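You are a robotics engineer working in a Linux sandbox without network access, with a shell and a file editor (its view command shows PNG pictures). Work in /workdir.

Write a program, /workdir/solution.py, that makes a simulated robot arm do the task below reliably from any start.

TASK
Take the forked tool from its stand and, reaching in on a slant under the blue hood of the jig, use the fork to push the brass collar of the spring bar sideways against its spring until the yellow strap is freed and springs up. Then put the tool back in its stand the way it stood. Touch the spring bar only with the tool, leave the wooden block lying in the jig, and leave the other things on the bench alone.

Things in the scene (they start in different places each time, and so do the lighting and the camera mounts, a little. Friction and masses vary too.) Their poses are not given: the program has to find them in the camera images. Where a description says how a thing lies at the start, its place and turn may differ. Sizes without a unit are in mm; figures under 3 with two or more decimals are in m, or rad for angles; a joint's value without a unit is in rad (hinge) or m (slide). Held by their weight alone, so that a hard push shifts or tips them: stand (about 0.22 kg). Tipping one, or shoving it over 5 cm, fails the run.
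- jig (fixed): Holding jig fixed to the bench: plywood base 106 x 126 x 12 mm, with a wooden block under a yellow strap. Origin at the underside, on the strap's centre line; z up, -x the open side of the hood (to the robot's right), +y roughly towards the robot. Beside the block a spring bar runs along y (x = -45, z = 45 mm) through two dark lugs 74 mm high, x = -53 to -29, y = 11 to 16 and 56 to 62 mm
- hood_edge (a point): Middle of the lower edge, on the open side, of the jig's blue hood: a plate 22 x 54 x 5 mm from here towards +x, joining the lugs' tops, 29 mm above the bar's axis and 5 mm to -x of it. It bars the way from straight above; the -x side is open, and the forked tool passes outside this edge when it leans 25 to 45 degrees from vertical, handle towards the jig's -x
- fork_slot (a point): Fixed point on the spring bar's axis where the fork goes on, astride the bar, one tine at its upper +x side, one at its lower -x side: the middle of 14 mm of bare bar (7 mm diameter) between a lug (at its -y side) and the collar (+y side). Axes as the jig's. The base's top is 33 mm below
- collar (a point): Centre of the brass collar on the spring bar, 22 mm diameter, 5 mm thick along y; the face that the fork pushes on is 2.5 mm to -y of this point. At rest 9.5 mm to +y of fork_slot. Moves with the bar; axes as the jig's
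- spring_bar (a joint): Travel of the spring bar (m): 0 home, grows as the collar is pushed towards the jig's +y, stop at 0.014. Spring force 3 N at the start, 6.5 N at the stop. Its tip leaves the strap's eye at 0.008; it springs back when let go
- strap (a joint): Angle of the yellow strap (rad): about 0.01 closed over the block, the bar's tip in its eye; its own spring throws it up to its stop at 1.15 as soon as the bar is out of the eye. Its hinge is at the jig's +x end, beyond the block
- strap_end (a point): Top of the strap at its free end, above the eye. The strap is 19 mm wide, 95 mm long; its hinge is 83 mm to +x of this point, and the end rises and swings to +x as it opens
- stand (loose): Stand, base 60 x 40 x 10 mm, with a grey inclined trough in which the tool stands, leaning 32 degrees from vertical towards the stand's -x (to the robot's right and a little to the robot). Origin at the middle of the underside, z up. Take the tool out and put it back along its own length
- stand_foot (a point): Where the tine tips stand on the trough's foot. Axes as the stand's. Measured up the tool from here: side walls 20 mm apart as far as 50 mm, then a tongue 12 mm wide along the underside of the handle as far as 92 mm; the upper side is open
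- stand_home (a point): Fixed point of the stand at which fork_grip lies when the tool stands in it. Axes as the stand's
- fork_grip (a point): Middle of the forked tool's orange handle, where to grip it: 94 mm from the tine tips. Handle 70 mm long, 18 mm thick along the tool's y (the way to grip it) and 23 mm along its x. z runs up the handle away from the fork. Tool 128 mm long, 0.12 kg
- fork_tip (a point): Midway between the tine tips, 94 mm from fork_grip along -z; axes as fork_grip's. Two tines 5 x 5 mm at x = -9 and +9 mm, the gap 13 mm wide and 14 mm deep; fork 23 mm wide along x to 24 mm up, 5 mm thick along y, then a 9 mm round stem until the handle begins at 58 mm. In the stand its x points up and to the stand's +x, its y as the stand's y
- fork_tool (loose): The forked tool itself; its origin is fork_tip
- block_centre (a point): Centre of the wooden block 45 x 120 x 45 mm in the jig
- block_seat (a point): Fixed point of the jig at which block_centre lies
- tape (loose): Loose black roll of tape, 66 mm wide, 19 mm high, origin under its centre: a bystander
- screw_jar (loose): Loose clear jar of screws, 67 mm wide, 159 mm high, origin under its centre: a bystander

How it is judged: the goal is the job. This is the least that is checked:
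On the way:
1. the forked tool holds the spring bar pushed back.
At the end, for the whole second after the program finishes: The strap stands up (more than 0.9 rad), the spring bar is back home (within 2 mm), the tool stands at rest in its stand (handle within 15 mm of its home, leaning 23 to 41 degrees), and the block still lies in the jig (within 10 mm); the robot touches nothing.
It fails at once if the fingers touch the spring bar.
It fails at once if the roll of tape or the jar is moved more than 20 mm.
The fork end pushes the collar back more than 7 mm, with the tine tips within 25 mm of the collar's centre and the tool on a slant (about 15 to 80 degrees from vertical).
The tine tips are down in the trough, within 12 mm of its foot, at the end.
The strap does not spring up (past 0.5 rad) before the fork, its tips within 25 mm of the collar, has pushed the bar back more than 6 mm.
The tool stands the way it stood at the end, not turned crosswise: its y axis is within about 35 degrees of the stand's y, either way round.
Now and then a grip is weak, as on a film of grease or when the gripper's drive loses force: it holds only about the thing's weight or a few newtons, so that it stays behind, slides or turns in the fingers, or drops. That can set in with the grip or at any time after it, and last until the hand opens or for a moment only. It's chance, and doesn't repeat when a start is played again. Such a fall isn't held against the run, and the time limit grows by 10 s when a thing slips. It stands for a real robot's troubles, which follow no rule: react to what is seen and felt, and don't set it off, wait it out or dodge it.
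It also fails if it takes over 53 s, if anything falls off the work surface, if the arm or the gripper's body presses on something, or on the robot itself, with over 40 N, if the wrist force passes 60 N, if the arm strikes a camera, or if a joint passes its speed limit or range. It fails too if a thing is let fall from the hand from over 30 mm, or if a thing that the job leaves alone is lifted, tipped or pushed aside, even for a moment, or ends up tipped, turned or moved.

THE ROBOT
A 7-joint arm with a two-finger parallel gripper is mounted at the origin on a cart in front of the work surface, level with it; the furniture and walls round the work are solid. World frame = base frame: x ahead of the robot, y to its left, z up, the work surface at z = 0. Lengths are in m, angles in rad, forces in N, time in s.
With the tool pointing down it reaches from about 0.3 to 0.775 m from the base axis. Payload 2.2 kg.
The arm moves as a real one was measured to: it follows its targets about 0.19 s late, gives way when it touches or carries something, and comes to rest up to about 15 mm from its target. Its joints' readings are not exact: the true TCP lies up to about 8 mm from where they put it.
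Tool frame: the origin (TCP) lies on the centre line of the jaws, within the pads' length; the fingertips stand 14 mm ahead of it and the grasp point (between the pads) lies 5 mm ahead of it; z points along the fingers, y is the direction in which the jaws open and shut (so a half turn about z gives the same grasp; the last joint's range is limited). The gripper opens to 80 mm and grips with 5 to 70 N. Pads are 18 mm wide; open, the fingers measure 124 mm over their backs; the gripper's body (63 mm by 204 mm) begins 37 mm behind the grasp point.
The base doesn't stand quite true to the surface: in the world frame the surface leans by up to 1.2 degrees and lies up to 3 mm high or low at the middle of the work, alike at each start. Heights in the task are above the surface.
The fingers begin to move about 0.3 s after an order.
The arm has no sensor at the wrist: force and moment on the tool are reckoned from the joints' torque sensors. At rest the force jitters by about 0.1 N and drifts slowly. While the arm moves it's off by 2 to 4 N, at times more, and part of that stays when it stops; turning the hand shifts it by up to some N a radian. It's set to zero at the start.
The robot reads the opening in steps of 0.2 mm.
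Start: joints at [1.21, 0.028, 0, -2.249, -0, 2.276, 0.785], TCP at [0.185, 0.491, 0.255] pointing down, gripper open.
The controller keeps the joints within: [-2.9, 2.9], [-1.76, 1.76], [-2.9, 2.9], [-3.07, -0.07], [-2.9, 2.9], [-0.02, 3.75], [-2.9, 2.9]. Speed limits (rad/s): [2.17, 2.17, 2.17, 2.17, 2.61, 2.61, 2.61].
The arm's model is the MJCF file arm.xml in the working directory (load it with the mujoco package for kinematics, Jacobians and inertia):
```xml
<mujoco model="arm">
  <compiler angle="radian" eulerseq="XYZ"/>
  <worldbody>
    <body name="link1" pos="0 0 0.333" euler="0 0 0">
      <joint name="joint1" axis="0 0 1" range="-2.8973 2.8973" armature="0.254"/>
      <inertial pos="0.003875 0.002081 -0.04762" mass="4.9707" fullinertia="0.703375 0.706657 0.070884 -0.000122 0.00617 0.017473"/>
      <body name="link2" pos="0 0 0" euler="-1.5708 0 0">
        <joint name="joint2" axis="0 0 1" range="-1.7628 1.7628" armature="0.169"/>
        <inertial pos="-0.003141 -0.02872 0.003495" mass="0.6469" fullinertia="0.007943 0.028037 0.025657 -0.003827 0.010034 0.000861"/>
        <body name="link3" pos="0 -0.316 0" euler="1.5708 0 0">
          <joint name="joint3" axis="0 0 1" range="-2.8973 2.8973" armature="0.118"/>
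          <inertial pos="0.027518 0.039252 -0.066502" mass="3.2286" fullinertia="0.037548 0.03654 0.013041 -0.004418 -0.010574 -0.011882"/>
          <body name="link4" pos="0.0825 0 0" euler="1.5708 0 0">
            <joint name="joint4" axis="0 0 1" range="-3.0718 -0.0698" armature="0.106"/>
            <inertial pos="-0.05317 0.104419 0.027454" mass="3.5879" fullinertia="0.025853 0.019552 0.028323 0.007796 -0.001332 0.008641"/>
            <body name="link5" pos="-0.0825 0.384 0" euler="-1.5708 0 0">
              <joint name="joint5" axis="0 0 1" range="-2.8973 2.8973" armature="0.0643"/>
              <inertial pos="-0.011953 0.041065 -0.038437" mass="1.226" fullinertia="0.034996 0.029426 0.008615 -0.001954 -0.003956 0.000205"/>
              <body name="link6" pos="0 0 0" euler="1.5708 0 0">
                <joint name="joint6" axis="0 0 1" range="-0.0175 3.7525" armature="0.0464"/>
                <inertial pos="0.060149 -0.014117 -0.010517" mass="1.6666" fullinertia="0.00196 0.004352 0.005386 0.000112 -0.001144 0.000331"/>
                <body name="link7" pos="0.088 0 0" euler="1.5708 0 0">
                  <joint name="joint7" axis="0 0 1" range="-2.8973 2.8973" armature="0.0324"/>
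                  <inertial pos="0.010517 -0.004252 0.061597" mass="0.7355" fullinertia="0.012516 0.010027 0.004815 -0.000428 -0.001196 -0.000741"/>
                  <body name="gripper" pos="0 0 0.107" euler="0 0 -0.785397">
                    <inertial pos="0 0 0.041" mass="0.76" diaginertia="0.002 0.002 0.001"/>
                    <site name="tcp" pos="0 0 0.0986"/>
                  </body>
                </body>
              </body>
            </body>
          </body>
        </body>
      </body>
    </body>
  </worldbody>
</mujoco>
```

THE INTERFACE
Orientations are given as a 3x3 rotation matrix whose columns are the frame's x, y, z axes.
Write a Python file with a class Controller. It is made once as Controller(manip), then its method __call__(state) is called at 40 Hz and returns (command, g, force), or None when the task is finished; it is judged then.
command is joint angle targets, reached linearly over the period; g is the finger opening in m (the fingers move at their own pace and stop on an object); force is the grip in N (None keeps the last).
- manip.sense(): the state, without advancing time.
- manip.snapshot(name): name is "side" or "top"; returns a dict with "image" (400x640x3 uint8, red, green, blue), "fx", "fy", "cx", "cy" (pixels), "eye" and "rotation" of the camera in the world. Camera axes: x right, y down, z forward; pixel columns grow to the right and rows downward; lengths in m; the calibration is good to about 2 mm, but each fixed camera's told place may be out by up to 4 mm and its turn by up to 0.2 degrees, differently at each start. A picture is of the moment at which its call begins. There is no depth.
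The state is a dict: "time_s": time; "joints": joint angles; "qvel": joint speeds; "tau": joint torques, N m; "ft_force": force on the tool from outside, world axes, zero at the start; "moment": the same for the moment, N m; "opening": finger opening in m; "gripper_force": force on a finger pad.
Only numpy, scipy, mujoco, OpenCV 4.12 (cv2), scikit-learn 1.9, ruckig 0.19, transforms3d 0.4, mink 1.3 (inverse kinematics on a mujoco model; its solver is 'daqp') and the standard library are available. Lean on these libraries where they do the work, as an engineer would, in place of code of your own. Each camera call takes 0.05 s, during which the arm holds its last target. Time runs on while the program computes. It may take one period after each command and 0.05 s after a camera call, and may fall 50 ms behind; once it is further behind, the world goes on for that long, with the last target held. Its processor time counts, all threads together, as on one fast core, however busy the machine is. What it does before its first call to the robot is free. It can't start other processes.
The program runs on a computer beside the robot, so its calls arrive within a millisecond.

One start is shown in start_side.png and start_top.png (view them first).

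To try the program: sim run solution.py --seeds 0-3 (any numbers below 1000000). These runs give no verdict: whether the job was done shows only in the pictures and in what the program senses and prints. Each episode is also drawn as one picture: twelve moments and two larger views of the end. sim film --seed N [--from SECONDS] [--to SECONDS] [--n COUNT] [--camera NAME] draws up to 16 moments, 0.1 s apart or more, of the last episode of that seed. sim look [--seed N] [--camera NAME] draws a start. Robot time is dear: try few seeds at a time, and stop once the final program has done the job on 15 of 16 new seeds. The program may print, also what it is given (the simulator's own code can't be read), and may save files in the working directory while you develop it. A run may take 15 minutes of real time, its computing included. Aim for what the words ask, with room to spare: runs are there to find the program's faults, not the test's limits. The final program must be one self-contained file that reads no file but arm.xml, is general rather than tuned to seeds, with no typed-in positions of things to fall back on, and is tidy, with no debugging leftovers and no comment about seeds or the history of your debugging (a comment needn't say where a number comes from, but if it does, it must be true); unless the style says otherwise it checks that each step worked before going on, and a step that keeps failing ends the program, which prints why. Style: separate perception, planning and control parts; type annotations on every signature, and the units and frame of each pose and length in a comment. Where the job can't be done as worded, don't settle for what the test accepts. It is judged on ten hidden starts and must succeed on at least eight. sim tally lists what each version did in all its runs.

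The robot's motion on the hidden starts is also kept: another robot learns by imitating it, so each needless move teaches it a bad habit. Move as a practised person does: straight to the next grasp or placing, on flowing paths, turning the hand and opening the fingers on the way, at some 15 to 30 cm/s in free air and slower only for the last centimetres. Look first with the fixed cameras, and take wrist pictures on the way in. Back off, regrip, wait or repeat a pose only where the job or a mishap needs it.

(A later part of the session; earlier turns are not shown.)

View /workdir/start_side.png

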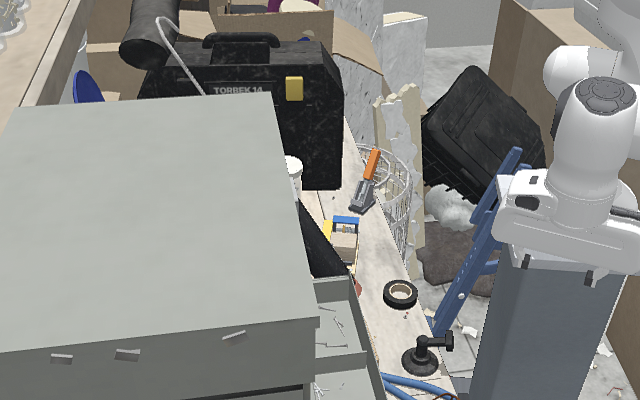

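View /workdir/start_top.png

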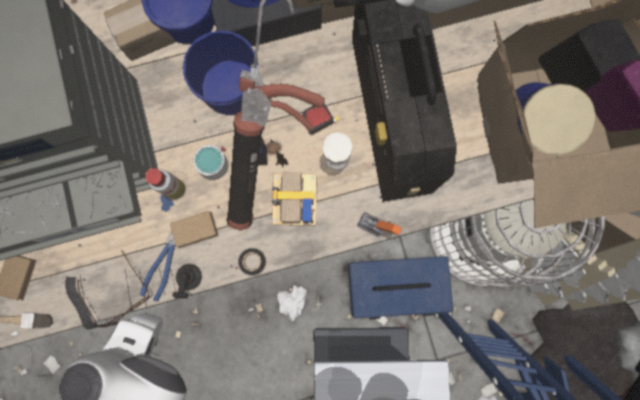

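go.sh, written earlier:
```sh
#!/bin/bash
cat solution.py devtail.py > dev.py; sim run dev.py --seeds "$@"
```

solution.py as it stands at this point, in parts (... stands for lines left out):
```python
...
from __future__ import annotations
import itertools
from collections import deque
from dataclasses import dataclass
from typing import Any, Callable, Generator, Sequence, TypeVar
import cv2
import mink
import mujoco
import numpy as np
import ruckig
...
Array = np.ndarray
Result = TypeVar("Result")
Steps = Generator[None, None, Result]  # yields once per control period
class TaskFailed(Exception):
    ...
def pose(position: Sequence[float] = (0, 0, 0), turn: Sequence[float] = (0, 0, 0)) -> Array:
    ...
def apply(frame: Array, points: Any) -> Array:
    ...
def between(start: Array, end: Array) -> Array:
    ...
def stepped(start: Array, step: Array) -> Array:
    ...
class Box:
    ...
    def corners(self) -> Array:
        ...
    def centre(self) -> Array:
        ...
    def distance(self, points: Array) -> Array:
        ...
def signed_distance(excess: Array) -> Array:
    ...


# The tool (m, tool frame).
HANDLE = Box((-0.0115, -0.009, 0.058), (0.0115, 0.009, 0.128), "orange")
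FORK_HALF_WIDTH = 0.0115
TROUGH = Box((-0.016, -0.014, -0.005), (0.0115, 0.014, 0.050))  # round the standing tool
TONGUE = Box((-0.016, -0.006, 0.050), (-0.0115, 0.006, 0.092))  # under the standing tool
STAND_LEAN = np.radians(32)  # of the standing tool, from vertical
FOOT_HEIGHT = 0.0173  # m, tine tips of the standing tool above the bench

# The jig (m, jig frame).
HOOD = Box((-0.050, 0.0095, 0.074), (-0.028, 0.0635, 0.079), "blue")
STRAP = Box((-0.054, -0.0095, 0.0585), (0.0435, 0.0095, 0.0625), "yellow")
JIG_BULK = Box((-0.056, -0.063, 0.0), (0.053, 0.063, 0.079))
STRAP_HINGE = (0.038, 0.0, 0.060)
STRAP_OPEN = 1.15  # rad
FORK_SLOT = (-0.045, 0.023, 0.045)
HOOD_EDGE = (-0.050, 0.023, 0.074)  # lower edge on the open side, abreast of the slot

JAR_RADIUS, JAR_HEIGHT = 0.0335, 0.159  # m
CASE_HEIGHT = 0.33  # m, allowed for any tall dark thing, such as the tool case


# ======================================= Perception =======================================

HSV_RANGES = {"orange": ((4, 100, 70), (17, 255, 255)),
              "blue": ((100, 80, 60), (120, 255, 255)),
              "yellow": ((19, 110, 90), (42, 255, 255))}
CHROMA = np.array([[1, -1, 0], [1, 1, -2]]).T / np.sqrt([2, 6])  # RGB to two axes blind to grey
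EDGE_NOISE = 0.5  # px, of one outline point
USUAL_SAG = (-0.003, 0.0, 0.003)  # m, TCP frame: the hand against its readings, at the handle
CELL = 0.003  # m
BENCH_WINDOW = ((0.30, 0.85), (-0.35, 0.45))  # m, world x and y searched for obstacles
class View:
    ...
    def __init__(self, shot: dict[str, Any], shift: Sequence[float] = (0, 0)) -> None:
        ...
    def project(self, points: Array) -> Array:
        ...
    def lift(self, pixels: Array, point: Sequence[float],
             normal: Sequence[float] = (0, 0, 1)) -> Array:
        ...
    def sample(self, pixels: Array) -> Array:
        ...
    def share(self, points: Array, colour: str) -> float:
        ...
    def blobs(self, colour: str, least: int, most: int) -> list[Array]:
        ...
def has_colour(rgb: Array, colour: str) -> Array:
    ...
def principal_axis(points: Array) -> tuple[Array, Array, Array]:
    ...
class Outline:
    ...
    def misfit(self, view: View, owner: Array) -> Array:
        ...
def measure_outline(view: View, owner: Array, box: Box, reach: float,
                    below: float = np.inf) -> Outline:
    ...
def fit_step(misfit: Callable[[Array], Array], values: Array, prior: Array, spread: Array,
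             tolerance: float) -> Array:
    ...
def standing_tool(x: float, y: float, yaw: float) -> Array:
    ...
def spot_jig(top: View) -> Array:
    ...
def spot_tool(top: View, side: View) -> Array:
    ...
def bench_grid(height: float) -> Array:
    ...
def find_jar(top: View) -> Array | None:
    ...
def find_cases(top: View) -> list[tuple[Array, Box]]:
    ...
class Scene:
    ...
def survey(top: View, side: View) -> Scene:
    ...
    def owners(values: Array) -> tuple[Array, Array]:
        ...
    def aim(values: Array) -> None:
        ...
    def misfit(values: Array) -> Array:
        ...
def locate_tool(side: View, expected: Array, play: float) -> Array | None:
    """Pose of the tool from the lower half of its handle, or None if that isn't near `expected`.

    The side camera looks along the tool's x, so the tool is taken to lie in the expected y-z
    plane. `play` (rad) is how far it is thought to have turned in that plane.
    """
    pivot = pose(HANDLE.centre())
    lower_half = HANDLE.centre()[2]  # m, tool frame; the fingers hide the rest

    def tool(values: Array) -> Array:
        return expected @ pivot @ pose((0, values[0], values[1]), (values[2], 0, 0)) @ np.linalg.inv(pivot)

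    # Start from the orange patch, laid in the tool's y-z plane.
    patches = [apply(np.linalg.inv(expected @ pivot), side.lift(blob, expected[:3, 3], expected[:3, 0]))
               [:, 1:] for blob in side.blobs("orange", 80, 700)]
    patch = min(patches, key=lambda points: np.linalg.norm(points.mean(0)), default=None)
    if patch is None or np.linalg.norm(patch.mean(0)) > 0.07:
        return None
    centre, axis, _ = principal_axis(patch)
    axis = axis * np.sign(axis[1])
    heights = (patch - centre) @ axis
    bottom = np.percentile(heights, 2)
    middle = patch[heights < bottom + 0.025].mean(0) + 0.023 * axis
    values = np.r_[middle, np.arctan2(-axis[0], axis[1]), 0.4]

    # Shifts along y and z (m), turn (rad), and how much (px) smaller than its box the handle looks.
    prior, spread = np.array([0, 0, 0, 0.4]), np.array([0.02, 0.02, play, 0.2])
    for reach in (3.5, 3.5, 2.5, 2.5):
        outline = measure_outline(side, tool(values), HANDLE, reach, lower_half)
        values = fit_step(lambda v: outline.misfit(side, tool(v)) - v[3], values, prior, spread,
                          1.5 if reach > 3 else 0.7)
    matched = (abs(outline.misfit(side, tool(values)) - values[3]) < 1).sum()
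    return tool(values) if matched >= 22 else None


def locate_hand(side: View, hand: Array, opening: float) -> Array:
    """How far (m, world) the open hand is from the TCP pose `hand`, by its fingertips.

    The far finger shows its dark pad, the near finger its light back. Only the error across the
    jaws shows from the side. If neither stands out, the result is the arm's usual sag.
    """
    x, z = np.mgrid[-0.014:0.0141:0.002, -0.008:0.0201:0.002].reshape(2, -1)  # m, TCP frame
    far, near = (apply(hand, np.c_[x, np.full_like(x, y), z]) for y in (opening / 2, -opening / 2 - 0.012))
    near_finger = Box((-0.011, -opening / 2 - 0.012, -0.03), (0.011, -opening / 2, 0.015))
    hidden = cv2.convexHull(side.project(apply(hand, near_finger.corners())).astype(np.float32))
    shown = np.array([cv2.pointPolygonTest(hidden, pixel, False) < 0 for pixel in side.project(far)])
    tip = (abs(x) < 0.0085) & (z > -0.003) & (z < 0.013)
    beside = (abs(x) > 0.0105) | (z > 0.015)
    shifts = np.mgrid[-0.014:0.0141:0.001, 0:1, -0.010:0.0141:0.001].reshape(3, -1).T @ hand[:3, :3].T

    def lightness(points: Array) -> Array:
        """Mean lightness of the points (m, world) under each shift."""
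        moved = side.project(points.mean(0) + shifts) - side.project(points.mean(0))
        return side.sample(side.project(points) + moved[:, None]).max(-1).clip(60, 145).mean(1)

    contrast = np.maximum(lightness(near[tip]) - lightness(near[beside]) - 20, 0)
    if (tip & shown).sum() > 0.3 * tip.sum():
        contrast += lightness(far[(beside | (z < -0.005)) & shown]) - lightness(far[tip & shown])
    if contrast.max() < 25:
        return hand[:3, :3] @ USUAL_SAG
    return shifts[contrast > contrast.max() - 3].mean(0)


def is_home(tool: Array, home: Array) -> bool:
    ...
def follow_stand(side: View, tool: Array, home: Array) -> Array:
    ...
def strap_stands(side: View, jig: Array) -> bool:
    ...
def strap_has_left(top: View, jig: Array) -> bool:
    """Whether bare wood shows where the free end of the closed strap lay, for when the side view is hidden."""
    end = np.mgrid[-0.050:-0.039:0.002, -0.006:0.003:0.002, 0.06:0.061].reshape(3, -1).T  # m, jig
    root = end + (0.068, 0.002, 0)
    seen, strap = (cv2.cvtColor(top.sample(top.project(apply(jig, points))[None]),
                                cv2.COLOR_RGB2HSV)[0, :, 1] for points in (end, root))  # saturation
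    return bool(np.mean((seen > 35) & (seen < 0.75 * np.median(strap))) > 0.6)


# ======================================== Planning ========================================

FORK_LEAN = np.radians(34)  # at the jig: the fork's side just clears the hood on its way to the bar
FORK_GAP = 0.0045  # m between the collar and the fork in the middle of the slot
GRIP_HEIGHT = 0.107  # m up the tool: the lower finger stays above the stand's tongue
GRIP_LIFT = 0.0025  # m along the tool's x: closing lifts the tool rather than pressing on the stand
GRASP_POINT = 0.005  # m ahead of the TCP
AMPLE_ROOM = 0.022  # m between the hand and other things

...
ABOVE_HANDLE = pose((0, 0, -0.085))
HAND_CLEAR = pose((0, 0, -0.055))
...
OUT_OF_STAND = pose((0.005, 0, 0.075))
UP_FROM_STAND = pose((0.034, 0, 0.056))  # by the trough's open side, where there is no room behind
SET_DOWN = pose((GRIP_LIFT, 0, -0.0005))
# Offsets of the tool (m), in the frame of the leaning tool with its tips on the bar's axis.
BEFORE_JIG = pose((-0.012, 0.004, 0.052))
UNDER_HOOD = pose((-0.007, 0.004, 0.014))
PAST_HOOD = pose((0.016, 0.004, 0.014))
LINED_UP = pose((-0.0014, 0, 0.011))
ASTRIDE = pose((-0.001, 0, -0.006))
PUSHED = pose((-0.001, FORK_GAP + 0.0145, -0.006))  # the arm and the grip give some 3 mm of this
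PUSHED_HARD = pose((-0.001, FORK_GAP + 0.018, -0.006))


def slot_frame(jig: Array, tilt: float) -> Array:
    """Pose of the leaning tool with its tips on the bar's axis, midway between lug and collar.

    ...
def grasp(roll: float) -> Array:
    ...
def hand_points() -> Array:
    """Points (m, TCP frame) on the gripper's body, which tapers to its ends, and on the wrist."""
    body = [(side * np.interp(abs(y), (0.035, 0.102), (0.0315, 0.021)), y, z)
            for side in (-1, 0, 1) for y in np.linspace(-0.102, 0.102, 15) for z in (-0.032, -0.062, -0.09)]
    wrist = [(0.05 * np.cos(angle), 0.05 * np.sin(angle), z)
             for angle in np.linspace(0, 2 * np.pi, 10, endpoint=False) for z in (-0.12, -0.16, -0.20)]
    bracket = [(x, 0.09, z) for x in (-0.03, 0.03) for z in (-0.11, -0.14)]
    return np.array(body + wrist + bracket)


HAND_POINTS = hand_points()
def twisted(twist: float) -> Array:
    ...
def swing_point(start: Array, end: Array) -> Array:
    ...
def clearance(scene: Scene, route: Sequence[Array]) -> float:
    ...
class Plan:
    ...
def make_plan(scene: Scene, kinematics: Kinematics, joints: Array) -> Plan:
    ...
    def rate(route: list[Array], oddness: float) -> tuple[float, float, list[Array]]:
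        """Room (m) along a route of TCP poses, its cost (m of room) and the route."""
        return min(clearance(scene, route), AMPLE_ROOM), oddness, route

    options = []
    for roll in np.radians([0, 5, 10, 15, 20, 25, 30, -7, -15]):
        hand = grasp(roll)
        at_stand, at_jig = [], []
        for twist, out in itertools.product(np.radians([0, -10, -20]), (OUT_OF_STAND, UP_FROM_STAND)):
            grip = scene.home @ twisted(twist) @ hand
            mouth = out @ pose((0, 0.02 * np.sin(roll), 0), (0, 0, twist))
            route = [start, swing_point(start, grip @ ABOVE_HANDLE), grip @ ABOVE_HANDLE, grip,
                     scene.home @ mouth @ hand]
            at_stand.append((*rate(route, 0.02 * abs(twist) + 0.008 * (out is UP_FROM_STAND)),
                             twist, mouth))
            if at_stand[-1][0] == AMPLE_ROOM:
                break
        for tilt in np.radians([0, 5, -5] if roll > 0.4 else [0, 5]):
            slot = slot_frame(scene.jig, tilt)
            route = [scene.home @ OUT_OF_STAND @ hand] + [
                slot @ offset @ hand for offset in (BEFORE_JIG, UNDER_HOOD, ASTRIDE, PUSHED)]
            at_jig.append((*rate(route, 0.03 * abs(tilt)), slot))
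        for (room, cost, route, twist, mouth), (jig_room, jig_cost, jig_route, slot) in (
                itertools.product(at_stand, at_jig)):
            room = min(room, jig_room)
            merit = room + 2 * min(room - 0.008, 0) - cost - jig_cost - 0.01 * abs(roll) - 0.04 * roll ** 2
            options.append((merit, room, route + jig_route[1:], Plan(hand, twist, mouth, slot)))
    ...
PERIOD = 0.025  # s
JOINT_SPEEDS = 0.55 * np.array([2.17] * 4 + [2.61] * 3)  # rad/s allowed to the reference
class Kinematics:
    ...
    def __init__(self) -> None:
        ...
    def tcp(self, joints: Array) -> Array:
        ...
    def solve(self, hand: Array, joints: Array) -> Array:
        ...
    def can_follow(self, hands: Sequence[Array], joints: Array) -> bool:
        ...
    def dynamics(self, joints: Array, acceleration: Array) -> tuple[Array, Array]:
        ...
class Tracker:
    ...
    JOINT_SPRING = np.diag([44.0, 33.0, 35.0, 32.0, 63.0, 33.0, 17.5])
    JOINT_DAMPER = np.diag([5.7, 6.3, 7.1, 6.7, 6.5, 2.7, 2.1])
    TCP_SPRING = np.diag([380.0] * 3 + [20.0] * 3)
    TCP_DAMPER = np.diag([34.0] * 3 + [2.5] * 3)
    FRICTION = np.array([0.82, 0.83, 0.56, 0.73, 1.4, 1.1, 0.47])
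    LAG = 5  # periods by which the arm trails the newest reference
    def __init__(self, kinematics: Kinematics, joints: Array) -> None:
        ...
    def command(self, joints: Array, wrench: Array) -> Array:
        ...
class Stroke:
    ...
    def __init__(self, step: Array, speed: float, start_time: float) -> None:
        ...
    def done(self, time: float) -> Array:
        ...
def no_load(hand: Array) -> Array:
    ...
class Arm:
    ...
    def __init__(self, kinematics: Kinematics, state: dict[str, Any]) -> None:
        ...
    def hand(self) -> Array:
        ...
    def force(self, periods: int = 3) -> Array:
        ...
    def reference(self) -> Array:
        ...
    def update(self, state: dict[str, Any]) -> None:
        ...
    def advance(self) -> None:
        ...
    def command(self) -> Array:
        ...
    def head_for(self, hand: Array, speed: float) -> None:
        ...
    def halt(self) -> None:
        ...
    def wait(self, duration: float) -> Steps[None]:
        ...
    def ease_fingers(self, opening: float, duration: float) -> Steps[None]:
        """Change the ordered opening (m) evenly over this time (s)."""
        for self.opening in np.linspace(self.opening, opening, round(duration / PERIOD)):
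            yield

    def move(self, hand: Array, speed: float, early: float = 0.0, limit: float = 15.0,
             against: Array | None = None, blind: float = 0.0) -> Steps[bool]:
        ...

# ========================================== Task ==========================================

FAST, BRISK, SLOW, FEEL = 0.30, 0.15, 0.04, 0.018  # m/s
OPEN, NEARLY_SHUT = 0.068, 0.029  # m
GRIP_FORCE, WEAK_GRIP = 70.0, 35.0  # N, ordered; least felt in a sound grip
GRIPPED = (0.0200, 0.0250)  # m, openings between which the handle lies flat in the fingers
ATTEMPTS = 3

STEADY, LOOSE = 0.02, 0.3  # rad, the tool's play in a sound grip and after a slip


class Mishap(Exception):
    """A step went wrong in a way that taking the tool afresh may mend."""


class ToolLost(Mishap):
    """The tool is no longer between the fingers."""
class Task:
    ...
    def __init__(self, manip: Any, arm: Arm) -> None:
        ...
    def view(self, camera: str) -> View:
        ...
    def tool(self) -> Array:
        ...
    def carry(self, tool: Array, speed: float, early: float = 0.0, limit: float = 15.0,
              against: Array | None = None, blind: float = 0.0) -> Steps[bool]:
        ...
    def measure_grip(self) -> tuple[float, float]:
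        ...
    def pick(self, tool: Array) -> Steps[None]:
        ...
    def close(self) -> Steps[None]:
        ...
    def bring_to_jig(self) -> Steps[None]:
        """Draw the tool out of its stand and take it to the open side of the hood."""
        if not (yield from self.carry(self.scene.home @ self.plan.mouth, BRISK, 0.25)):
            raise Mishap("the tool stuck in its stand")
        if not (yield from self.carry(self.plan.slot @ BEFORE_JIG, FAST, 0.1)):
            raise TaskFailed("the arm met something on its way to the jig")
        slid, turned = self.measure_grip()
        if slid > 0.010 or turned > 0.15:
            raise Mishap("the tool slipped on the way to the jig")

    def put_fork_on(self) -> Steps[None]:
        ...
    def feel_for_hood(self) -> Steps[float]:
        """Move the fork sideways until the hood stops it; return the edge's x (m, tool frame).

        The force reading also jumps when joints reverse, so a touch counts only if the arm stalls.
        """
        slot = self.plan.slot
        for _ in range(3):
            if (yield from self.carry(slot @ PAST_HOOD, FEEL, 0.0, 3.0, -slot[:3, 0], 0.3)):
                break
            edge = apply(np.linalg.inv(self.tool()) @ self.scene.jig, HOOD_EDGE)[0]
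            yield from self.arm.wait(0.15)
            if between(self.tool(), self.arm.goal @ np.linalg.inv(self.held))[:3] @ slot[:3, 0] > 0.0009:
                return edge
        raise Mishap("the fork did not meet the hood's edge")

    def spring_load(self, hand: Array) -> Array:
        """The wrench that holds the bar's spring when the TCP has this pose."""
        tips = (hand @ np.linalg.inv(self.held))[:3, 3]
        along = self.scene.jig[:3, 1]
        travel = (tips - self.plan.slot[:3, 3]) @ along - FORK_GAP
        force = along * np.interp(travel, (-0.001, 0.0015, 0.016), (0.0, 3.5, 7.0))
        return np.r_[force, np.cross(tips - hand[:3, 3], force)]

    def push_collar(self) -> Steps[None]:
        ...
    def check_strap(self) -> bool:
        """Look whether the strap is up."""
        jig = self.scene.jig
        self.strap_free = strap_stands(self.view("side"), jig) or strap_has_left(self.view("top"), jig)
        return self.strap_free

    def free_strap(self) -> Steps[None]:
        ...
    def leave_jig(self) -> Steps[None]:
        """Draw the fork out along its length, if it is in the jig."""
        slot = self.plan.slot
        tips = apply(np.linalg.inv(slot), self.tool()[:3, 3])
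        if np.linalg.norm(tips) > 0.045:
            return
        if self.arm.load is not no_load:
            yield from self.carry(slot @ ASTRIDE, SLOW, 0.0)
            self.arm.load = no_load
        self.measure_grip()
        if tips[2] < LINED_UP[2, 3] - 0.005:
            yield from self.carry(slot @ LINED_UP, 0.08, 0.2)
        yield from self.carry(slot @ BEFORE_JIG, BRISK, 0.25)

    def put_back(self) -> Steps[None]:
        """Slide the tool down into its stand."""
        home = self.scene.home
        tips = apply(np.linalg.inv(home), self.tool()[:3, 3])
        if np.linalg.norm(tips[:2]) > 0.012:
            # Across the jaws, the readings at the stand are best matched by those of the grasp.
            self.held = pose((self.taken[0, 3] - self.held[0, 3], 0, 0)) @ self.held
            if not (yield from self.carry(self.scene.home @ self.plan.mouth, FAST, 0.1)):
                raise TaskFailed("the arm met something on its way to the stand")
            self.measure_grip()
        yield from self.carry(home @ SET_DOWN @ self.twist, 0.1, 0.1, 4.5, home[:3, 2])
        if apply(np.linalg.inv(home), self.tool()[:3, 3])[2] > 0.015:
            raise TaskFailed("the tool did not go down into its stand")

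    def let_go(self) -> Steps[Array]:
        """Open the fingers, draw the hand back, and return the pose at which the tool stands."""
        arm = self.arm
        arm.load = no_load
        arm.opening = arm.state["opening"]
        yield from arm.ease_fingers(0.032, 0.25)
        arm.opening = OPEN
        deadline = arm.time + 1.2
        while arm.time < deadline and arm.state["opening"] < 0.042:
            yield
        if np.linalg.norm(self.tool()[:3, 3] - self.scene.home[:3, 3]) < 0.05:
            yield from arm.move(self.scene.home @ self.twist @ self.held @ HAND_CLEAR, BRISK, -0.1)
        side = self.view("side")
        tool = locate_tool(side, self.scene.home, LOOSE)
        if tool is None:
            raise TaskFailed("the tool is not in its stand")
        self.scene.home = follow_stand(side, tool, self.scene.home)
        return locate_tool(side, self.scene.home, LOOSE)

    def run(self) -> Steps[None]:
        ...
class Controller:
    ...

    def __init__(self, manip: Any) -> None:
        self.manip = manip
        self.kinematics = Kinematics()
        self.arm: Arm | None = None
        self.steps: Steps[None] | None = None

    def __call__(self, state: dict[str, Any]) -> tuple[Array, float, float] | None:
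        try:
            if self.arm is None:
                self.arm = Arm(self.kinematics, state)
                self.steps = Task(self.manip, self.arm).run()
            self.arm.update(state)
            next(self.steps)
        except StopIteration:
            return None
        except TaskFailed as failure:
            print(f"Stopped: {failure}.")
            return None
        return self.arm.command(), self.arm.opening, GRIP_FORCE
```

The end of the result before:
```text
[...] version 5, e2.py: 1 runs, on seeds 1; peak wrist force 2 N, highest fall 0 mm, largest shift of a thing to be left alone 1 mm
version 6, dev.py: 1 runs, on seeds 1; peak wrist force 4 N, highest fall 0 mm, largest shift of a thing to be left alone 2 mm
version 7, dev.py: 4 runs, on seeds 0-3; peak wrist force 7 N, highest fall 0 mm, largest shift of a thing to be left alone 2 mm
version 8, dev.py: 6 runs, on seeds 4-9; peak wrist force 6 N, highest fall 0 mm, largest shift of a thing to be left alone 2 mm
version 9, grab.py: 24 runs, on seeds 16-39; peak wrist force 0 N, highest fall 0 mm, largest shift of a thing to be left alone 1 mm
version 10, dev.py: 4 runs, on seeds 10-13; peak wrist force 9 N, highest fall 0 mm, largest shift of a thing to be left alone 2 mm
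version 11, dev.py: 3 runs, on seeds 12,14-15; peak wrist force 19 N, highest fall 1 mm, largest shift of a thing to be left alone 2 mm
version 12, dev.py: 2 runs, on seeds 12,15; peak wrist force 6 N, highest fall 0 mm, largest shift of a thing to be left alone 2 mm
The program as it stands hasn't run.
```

```bash
cd /workdir && cp solution.py v12.py && python - <<'E'
s=open('solution.py').read()
def rep(a,b):
    global s
    assert s.count(a)==1,(s.count(a),a)
    s=s.replace(a,b)
rep('''        for self.opening in np.linspace(self.opening, opening, round(duration / PERIOD)):
            yield
''','''        for ordered in np.linspace(self.opening, opening, round(duration / PERIOD)):
            self.opening = ordered
            yield
''')
rep('''  # the arm and the grip give some 3 mm of this''','''  # past the bar's stop, as the soft arm gives''')
rep('''        return locate_tool(side, self.scene.home, LOOSE)

''','''        refined = locate_tool(side, self.scene.home, LOOSE)
        return tool if refined is None else refined

''')
rep('''    """Whether bare wood shows where the free end of the closed strap lay, for when the side view is hidden."""''',
'''    """Whether bare wood shows where the free end of the closed strap lay."""''')
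rep('''        """Look whether the strap is up."""''','''        """Look whether the strap is up; the arm may hide it from either camera."""''')
rep('''STRAP_HINGE = (0.038, 0.0, 0.060)
STRAP_OPEN = 1.15  # rad
FORK_SLOT = (-0.045, 0.023, 0.045)
HOOD_EDGE = (-0.050, 0.023, 0.074)  # lower edge on the open side, abreast of the slot
''','''FORK_SLOT = (-0.045, 0.023, 0.045)
HOOD_EDGE = (-0.050, 0.023, 0.074)  # lower edge on the open side, abreast of the slot
STRAP_HINGE = (0.038, 0.0, 0.060)
STRAP_OPEN = 1.15  # rad
''')
rep('''STAND_LEAN = np.radians(32)  # of the standing tool, from vertical''','''STAND_LEAN = np.radians(32)  # rad, of the standing tool from vertical''')
rep('''FORK_LEAN = np.radians(34)  # at the jig: the fork's side just clears the hood on its way to the bar''','''FORK_LEAN = np.radians(34)  # rad; the fork's side just clears the hood on its way to the bar''')
rep('''ATTEMPTS = 3

STEADY, LOOSE = 0.02, 0.3  # rad, the tool's play in a sound grip and after a slip
''','''STEADY, LOOSE = 0.02, 0.3  # rad, the tool's play in a sound grip and after a slip
ATTEMPTS = 3
''')
rep('''        if slid > 0.010 or turned > 0.15:''','''        if slid > 0.010 or turned > 0.15:  # m, rad''')
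rep('''        if np.linalg.norm(tips) > 0.045:''','''        if np.linalg.norm(tips) > 0.045:  # m from the slot''')
rep('''        if np.linalg.norm(tips[:2]) > 0.012:''','''        if np.linalg.norm(tips[:2]) > 0.012:  # m off the trough's axis''')
rep('''            if not (yield from self.carry(self.scene.home @ self.plan.mouth, FAST, 0.1)):''','''            if not (yield from self.carry(home @ self.plan.mouth, FAST, 0.1)):''')
rep('''[2] > 0.015:
            raise TaskFailed''','''[2] > 0.015:  # m above the foot
            raise TaskFailed''')
rep('''            if between(self.tool(), self.arm.goal @ np.linalg.inv(self.held))[:3] @ slot[:3, 0] > 0.0009:
''','''            behind = between(self.tool(), self.arm.goal @ np.linalg.inv(self.held))[:3]  # m, world
            if behind @ slot[:3, 0] > 0.0009:
''')
rep('''        tips = (hand @ np.linalg.inv(self.held))[:3, 3]
        along = self.scene.jig[:3, 1]
        travel = (tips - self.plan.slot[:3, 3]) @ along - FORK_GAP
''','''        tips = (hand @ np.linalg.inv(self.held))[:3, 3]  # m, world
        along = self.scene.jig[:3, 1]
        travel = (tips - self.plan.slot[:3, 3]) @ along - FORK_GAP  # m, of the bar
''')
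rep('''    def __call__(self, state: dict[str, Any]) -> tuple[Array, float, float] | None:
''','''    def __call__(self, state: dict[str, Any]) -> tuple[Array, float, float] | None:
        """Joint targets (rad), finger opening (m) and grip force (N), or None at the end."""
''')
rep('''        return expected @ pivot @ pose((0, values[0], values[1]), (values[2], 0, 0)) @ np.linalg.inv(pivot)
''','''        slip = pose((0, values[0], values[1]), (values[2], 0, 0))
        return expected @ pivot @ slip @ np.linalg.inv(pivot)
''')
rep('''    patches = [apply(np.linalg.inv(expected @ pivot), side.lift(blob, expected[:3, 3], expected[:3, 0]))
               [:, 1:] for blob in side.blobs("orange", 80, 700)]
''','''    to_handle = np.linalg.inv(expected @ pivot)
    patches = [apply(to_handle, side.lift(blob, expected[:3, 3], expected[:3, 0]))[:, 1:]
               for blob in side.blobs("orange", 80, 700)]
''')
rep('''    far, near = (apply(hand, np.c_[x, np.full_like(x, y), z]) for y in (opening / 2, -opening / 2 - 0.012))
''','''    far, near = (apply(hand, np.c_[x, np.full_like(x, y), z])
                 for y in (opening / 2, -opening / 2 - 0.012))
''')
rep('''            for side in (-1, 0, 1) for y in np.linspace(-0.102, 0.102, 15) for z in (-0.032, -0.062, -0.09)]''','''            for side in (-1, 0, 1) for y in np.linspace(-0.102, 0.102, 15)
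            for z in (-0.032, -0.062, -0.09)]''')
rep('''            merit = room + 2 * min(room - 0.008, 0) - cost - jig_cost - 0.01 * abs(roll) - 0.04 * roll ** 2
''','''            oddness = cost + jig_cost + 0.01 * abs(roll) + 0.04 * roll ** 2
            merit = room + 2 * min(room - 0.008, 0) - oddness
''')
open('solution.py','w').write(s)
E
awk 'length>105{print FILENAME": "FNR": "length}' solution.py; python -m pyflakes solution.py 2>&1 | head; python - <<'E'
import ast
t=ast.parse(open('/workdir/solution.py').read())
for n in ast.walk(t):
    if isinstance(n,ast.FunctionDef):
        if n.returns is None or any(a.annotation is None and a.arg!='self' for a in n.args.args): print('ann',n.name)
import re
s=open('/workdir/solution.py').read()
for n in t.body:
    names=[x.id for tg in getattr(n,'targets',[]) for x in ast.walk(tg) if isinstance(x,ast.Name)]+([n.name] if hasattr(n,'name') else [])
    for k in names:
        if len(re.findall(r'\b'+k+r'\b',s))<2: print('unused',k)
E
./go.sh 26,28,34,21
```

```text
unused Controller
seed 26: ran (17.27 s, 0.1 s of it while the program computed)
  peaks (forces smoothed over 0.04 s; joint_speed as a share of its limit): {'wrist_N': 7.18, 'joint_speed': 0.39}
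  printed:
    0.00 511_97 home [487.5 -47.5  17.2]
    0.00 roll 0 twist 0 tilt 5
    3.23 hand [-7.2  0.   3.8]
    6.20 wide 3 [ 0.  -4.6 -1.7 -1.1  0.   0. ]
    6.20 look 3 [ 0.  -3.7 -1.7 -0.4  0.   0. ]
    7.78 contact [-1.1 -3.  -4. ]
    7.92 hood x err -1.8 stall 6.5
    7.92 look 4 [-0.   0.4 -0.4 -0.3  0.   0. ]
    11.15 look 6 [-0.  -0.7 -0.1 -0.2  0.   0. ]
    13.03 look 7 [ 0.   0.6 -0.1  0.4  0.   0. ]
    15.82 end held [ 0.   3.7 -6.1 -0.6 -0.   0. ]
    strap True True
seed 28: ran (18.69 s, 0.27 s of it while the program computed)
  peaks (forces smoothed over 0.04 s; joint_speed as a share of its limit): {'wrist_N': 6.46, 'joint_speed': 0.61}
  printed:
    0.00 494_191 home [580.8 120.9  17.2]
    0.00 roll 25 twist -20 tilt -5
    3.12 hand [-8.8  0.   4.4]
    6.32 wide 3 [ 0.   1.4  1.6  5.7  0.  -0. ]
    8.14 contact [-4.2 -2.2 -4.3]
    8.29 hood x err 1.7 stall 6.6
    8.29 look 4 [-0.  -2.2  0.7 -0.6  0.   0. ]
    12.32 look 8 [ 0.  -2.7 -0.  -0.9  0.   0. ]
    14.44 wide 9 [ 0.   5.1 -2.7  0.6 -0.  -0. ]
    14.44 look 9 [ 0.   4.5 -2.7  0.2 -0.  -0. ]
    17.24 wide 10 [ 0.  -6.9 -2.7 -4.7  0.   0. ]
    17.24 wide 10 [ 0.  -6.9 -2.7 -4.7  0.   0. ]
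    17.24 end held [-0.   7.2 -8.2  4.4  0.   0. ]
    strap True False
seed 34: ran (18.26 s, 0.11 s of it while the program computed)
  peaks (forces smoothed over 0.04 s; joint_speed as a share of its limit): {'wrist_N': 5.75, 'joint_speed': 0.39}
  printed:
    0.00 542_190 home [485.  -68.3  17.3]
    0.00 roll 0 twist 0 tilt 0
    3.31 hand [-6.8 -0.  -0.2]
    6.68 look 3 [-0.   1.  -1.4 -0.3  0.  -0. ]
    8.38 contact [ 0.5 -0.4 -2.9]
    8.53 hood x err 2.2 stall 5.0
    8.53 look 4 [-0.  -0.6  0.  -0.2 -0.   0. ]
    11.73 look 6 [ 0.  -0.3  0.1 -0.2 -0.  -0. ]
    13.98 look 7 [ 0.  -1.1  1.  -0.   0.   0. ]
    16.81 end held [-0.   5.9 -0.1 -0.7 -0.   0. ]
    strap True True
seed 21: ran (16.93 s, 0.13 s of it while the program computed)
  peaks (forces smoothed over 0.04 s; joint_speed as a share of its limit): {'wrist_N': 5.88, 'joint_speed': 0.42}
  printed:
    0.00 602_113 home [485.9  47.8  17.2]
    0.00 roll 5 twist 0 tilt 5
    2.93 hand [-7.2 -0.   3.2]
    5.81 look 3 [-0.   0.5 -0.2  0.5 -0.  -0. ]
    7.53 contact [-0.  -4.3 -2.6]
    7.68 hood x err 1.0 stall 6.2
    7.68 look 4 [ 0.  -0.3  0.4  0.  -0.   0. ]
    10.91 look 7 [-0.  -0.6 -0.1 -0.1  0.   0. ]
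    12.68 look 8 [ 0.  -0.4 -0.9  0.3  0.   0. ]
    15.48 end held [ 0.   6.1 -4.5  0.8 -0.   0. ]
    strap False True
seed 21 drawn, picture: /workdir/pics/film_67_21.png
seed 26 drawn, picture: /workdir/pics/film_67_26.png
seed 28 drawn, picture: /workdir/pics/film_67_28.png
seed 34 drawn, picture: /workdir/pics/film_67_34.png
4 run
```

View /workdir/pics/film_67_28.png

```bash
cd /workdir && cat cmp.py; python cmp.py 494_191 511_97 542_190 602_113
```

View /workdir/pics/z.png

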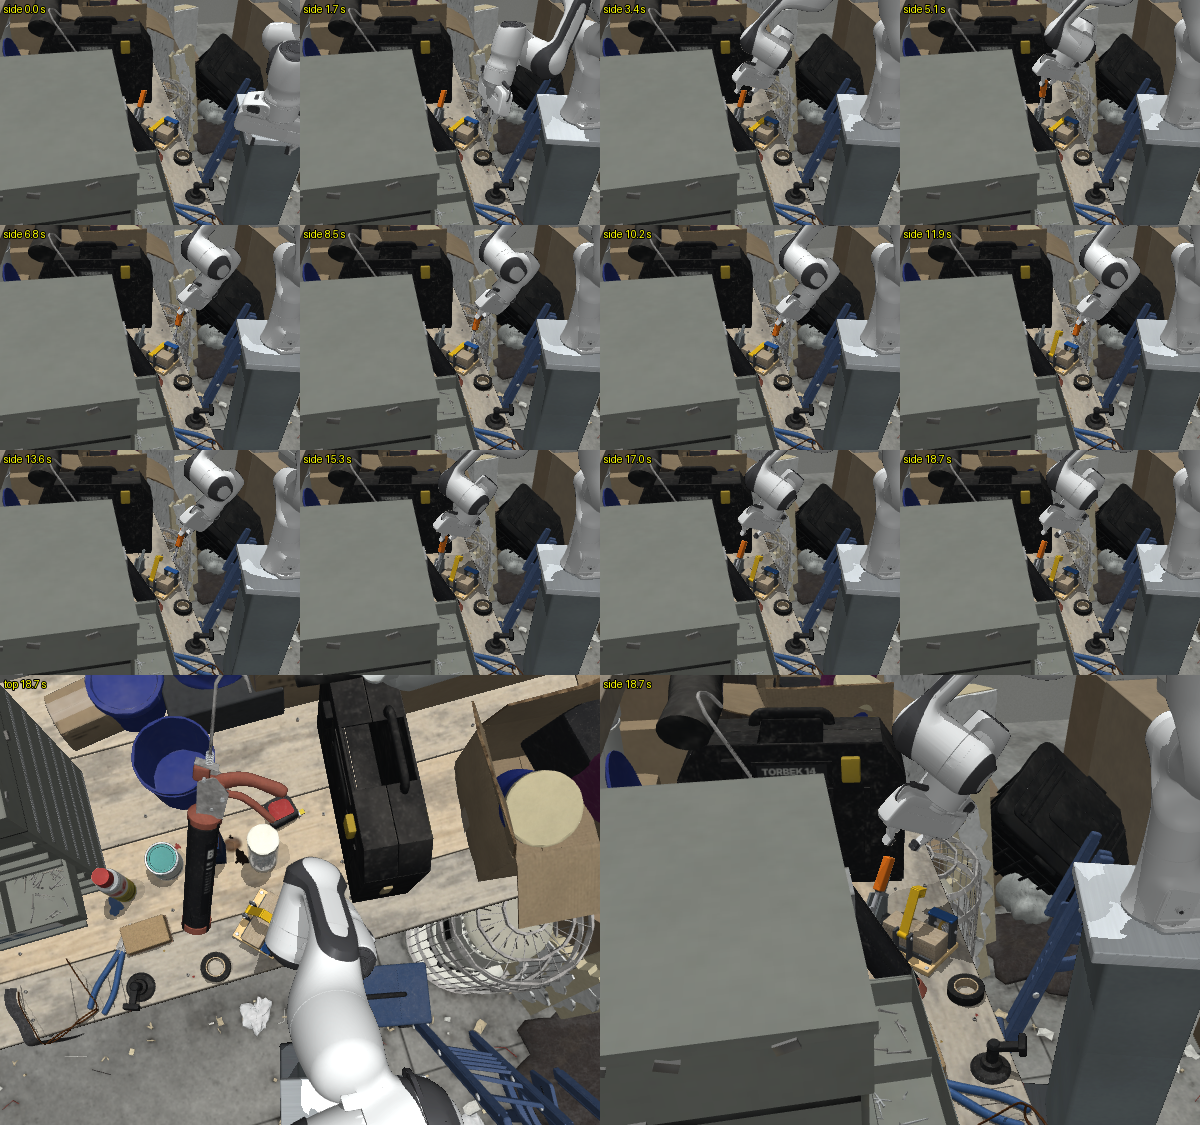

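```text
import sys,pickle,solution; sys.modules["program"]=solution
from solution import *
R=[]
for tag in sys.argv[1:]:
    L=pickle.load(open('data/r_%s.pkl'%tag,'rb')); sc=L['scene']; row=[]
    for n,w in (('side',40),('top',30)):
        S=[s for s in L['shots'] if s[0]==n]
        for s in (S[0],S[-1]):
            v=View(s[2],sc['shifts'][n]); u0,v0=(v.project(apply(sc['home'],(0,0,.05)))-w).astype(int); K=480/2/w
            im=cv2.resize(v.rgb[v0:v0+2*w,u0:u0+2*w,::-1],None,fx=K,fy=K,interpolation=cv2.INTER_CUBIC)
            im[::60]=im[::60]//2+np.uint8([0,120,0]); im[:,::60]=im[:,::60]//2+np.uint8([0,120,0]); row.append(im)
    R.append(np.hstack(row))
cv2.imwrite('pics/z.png',np.vstack(R))
```

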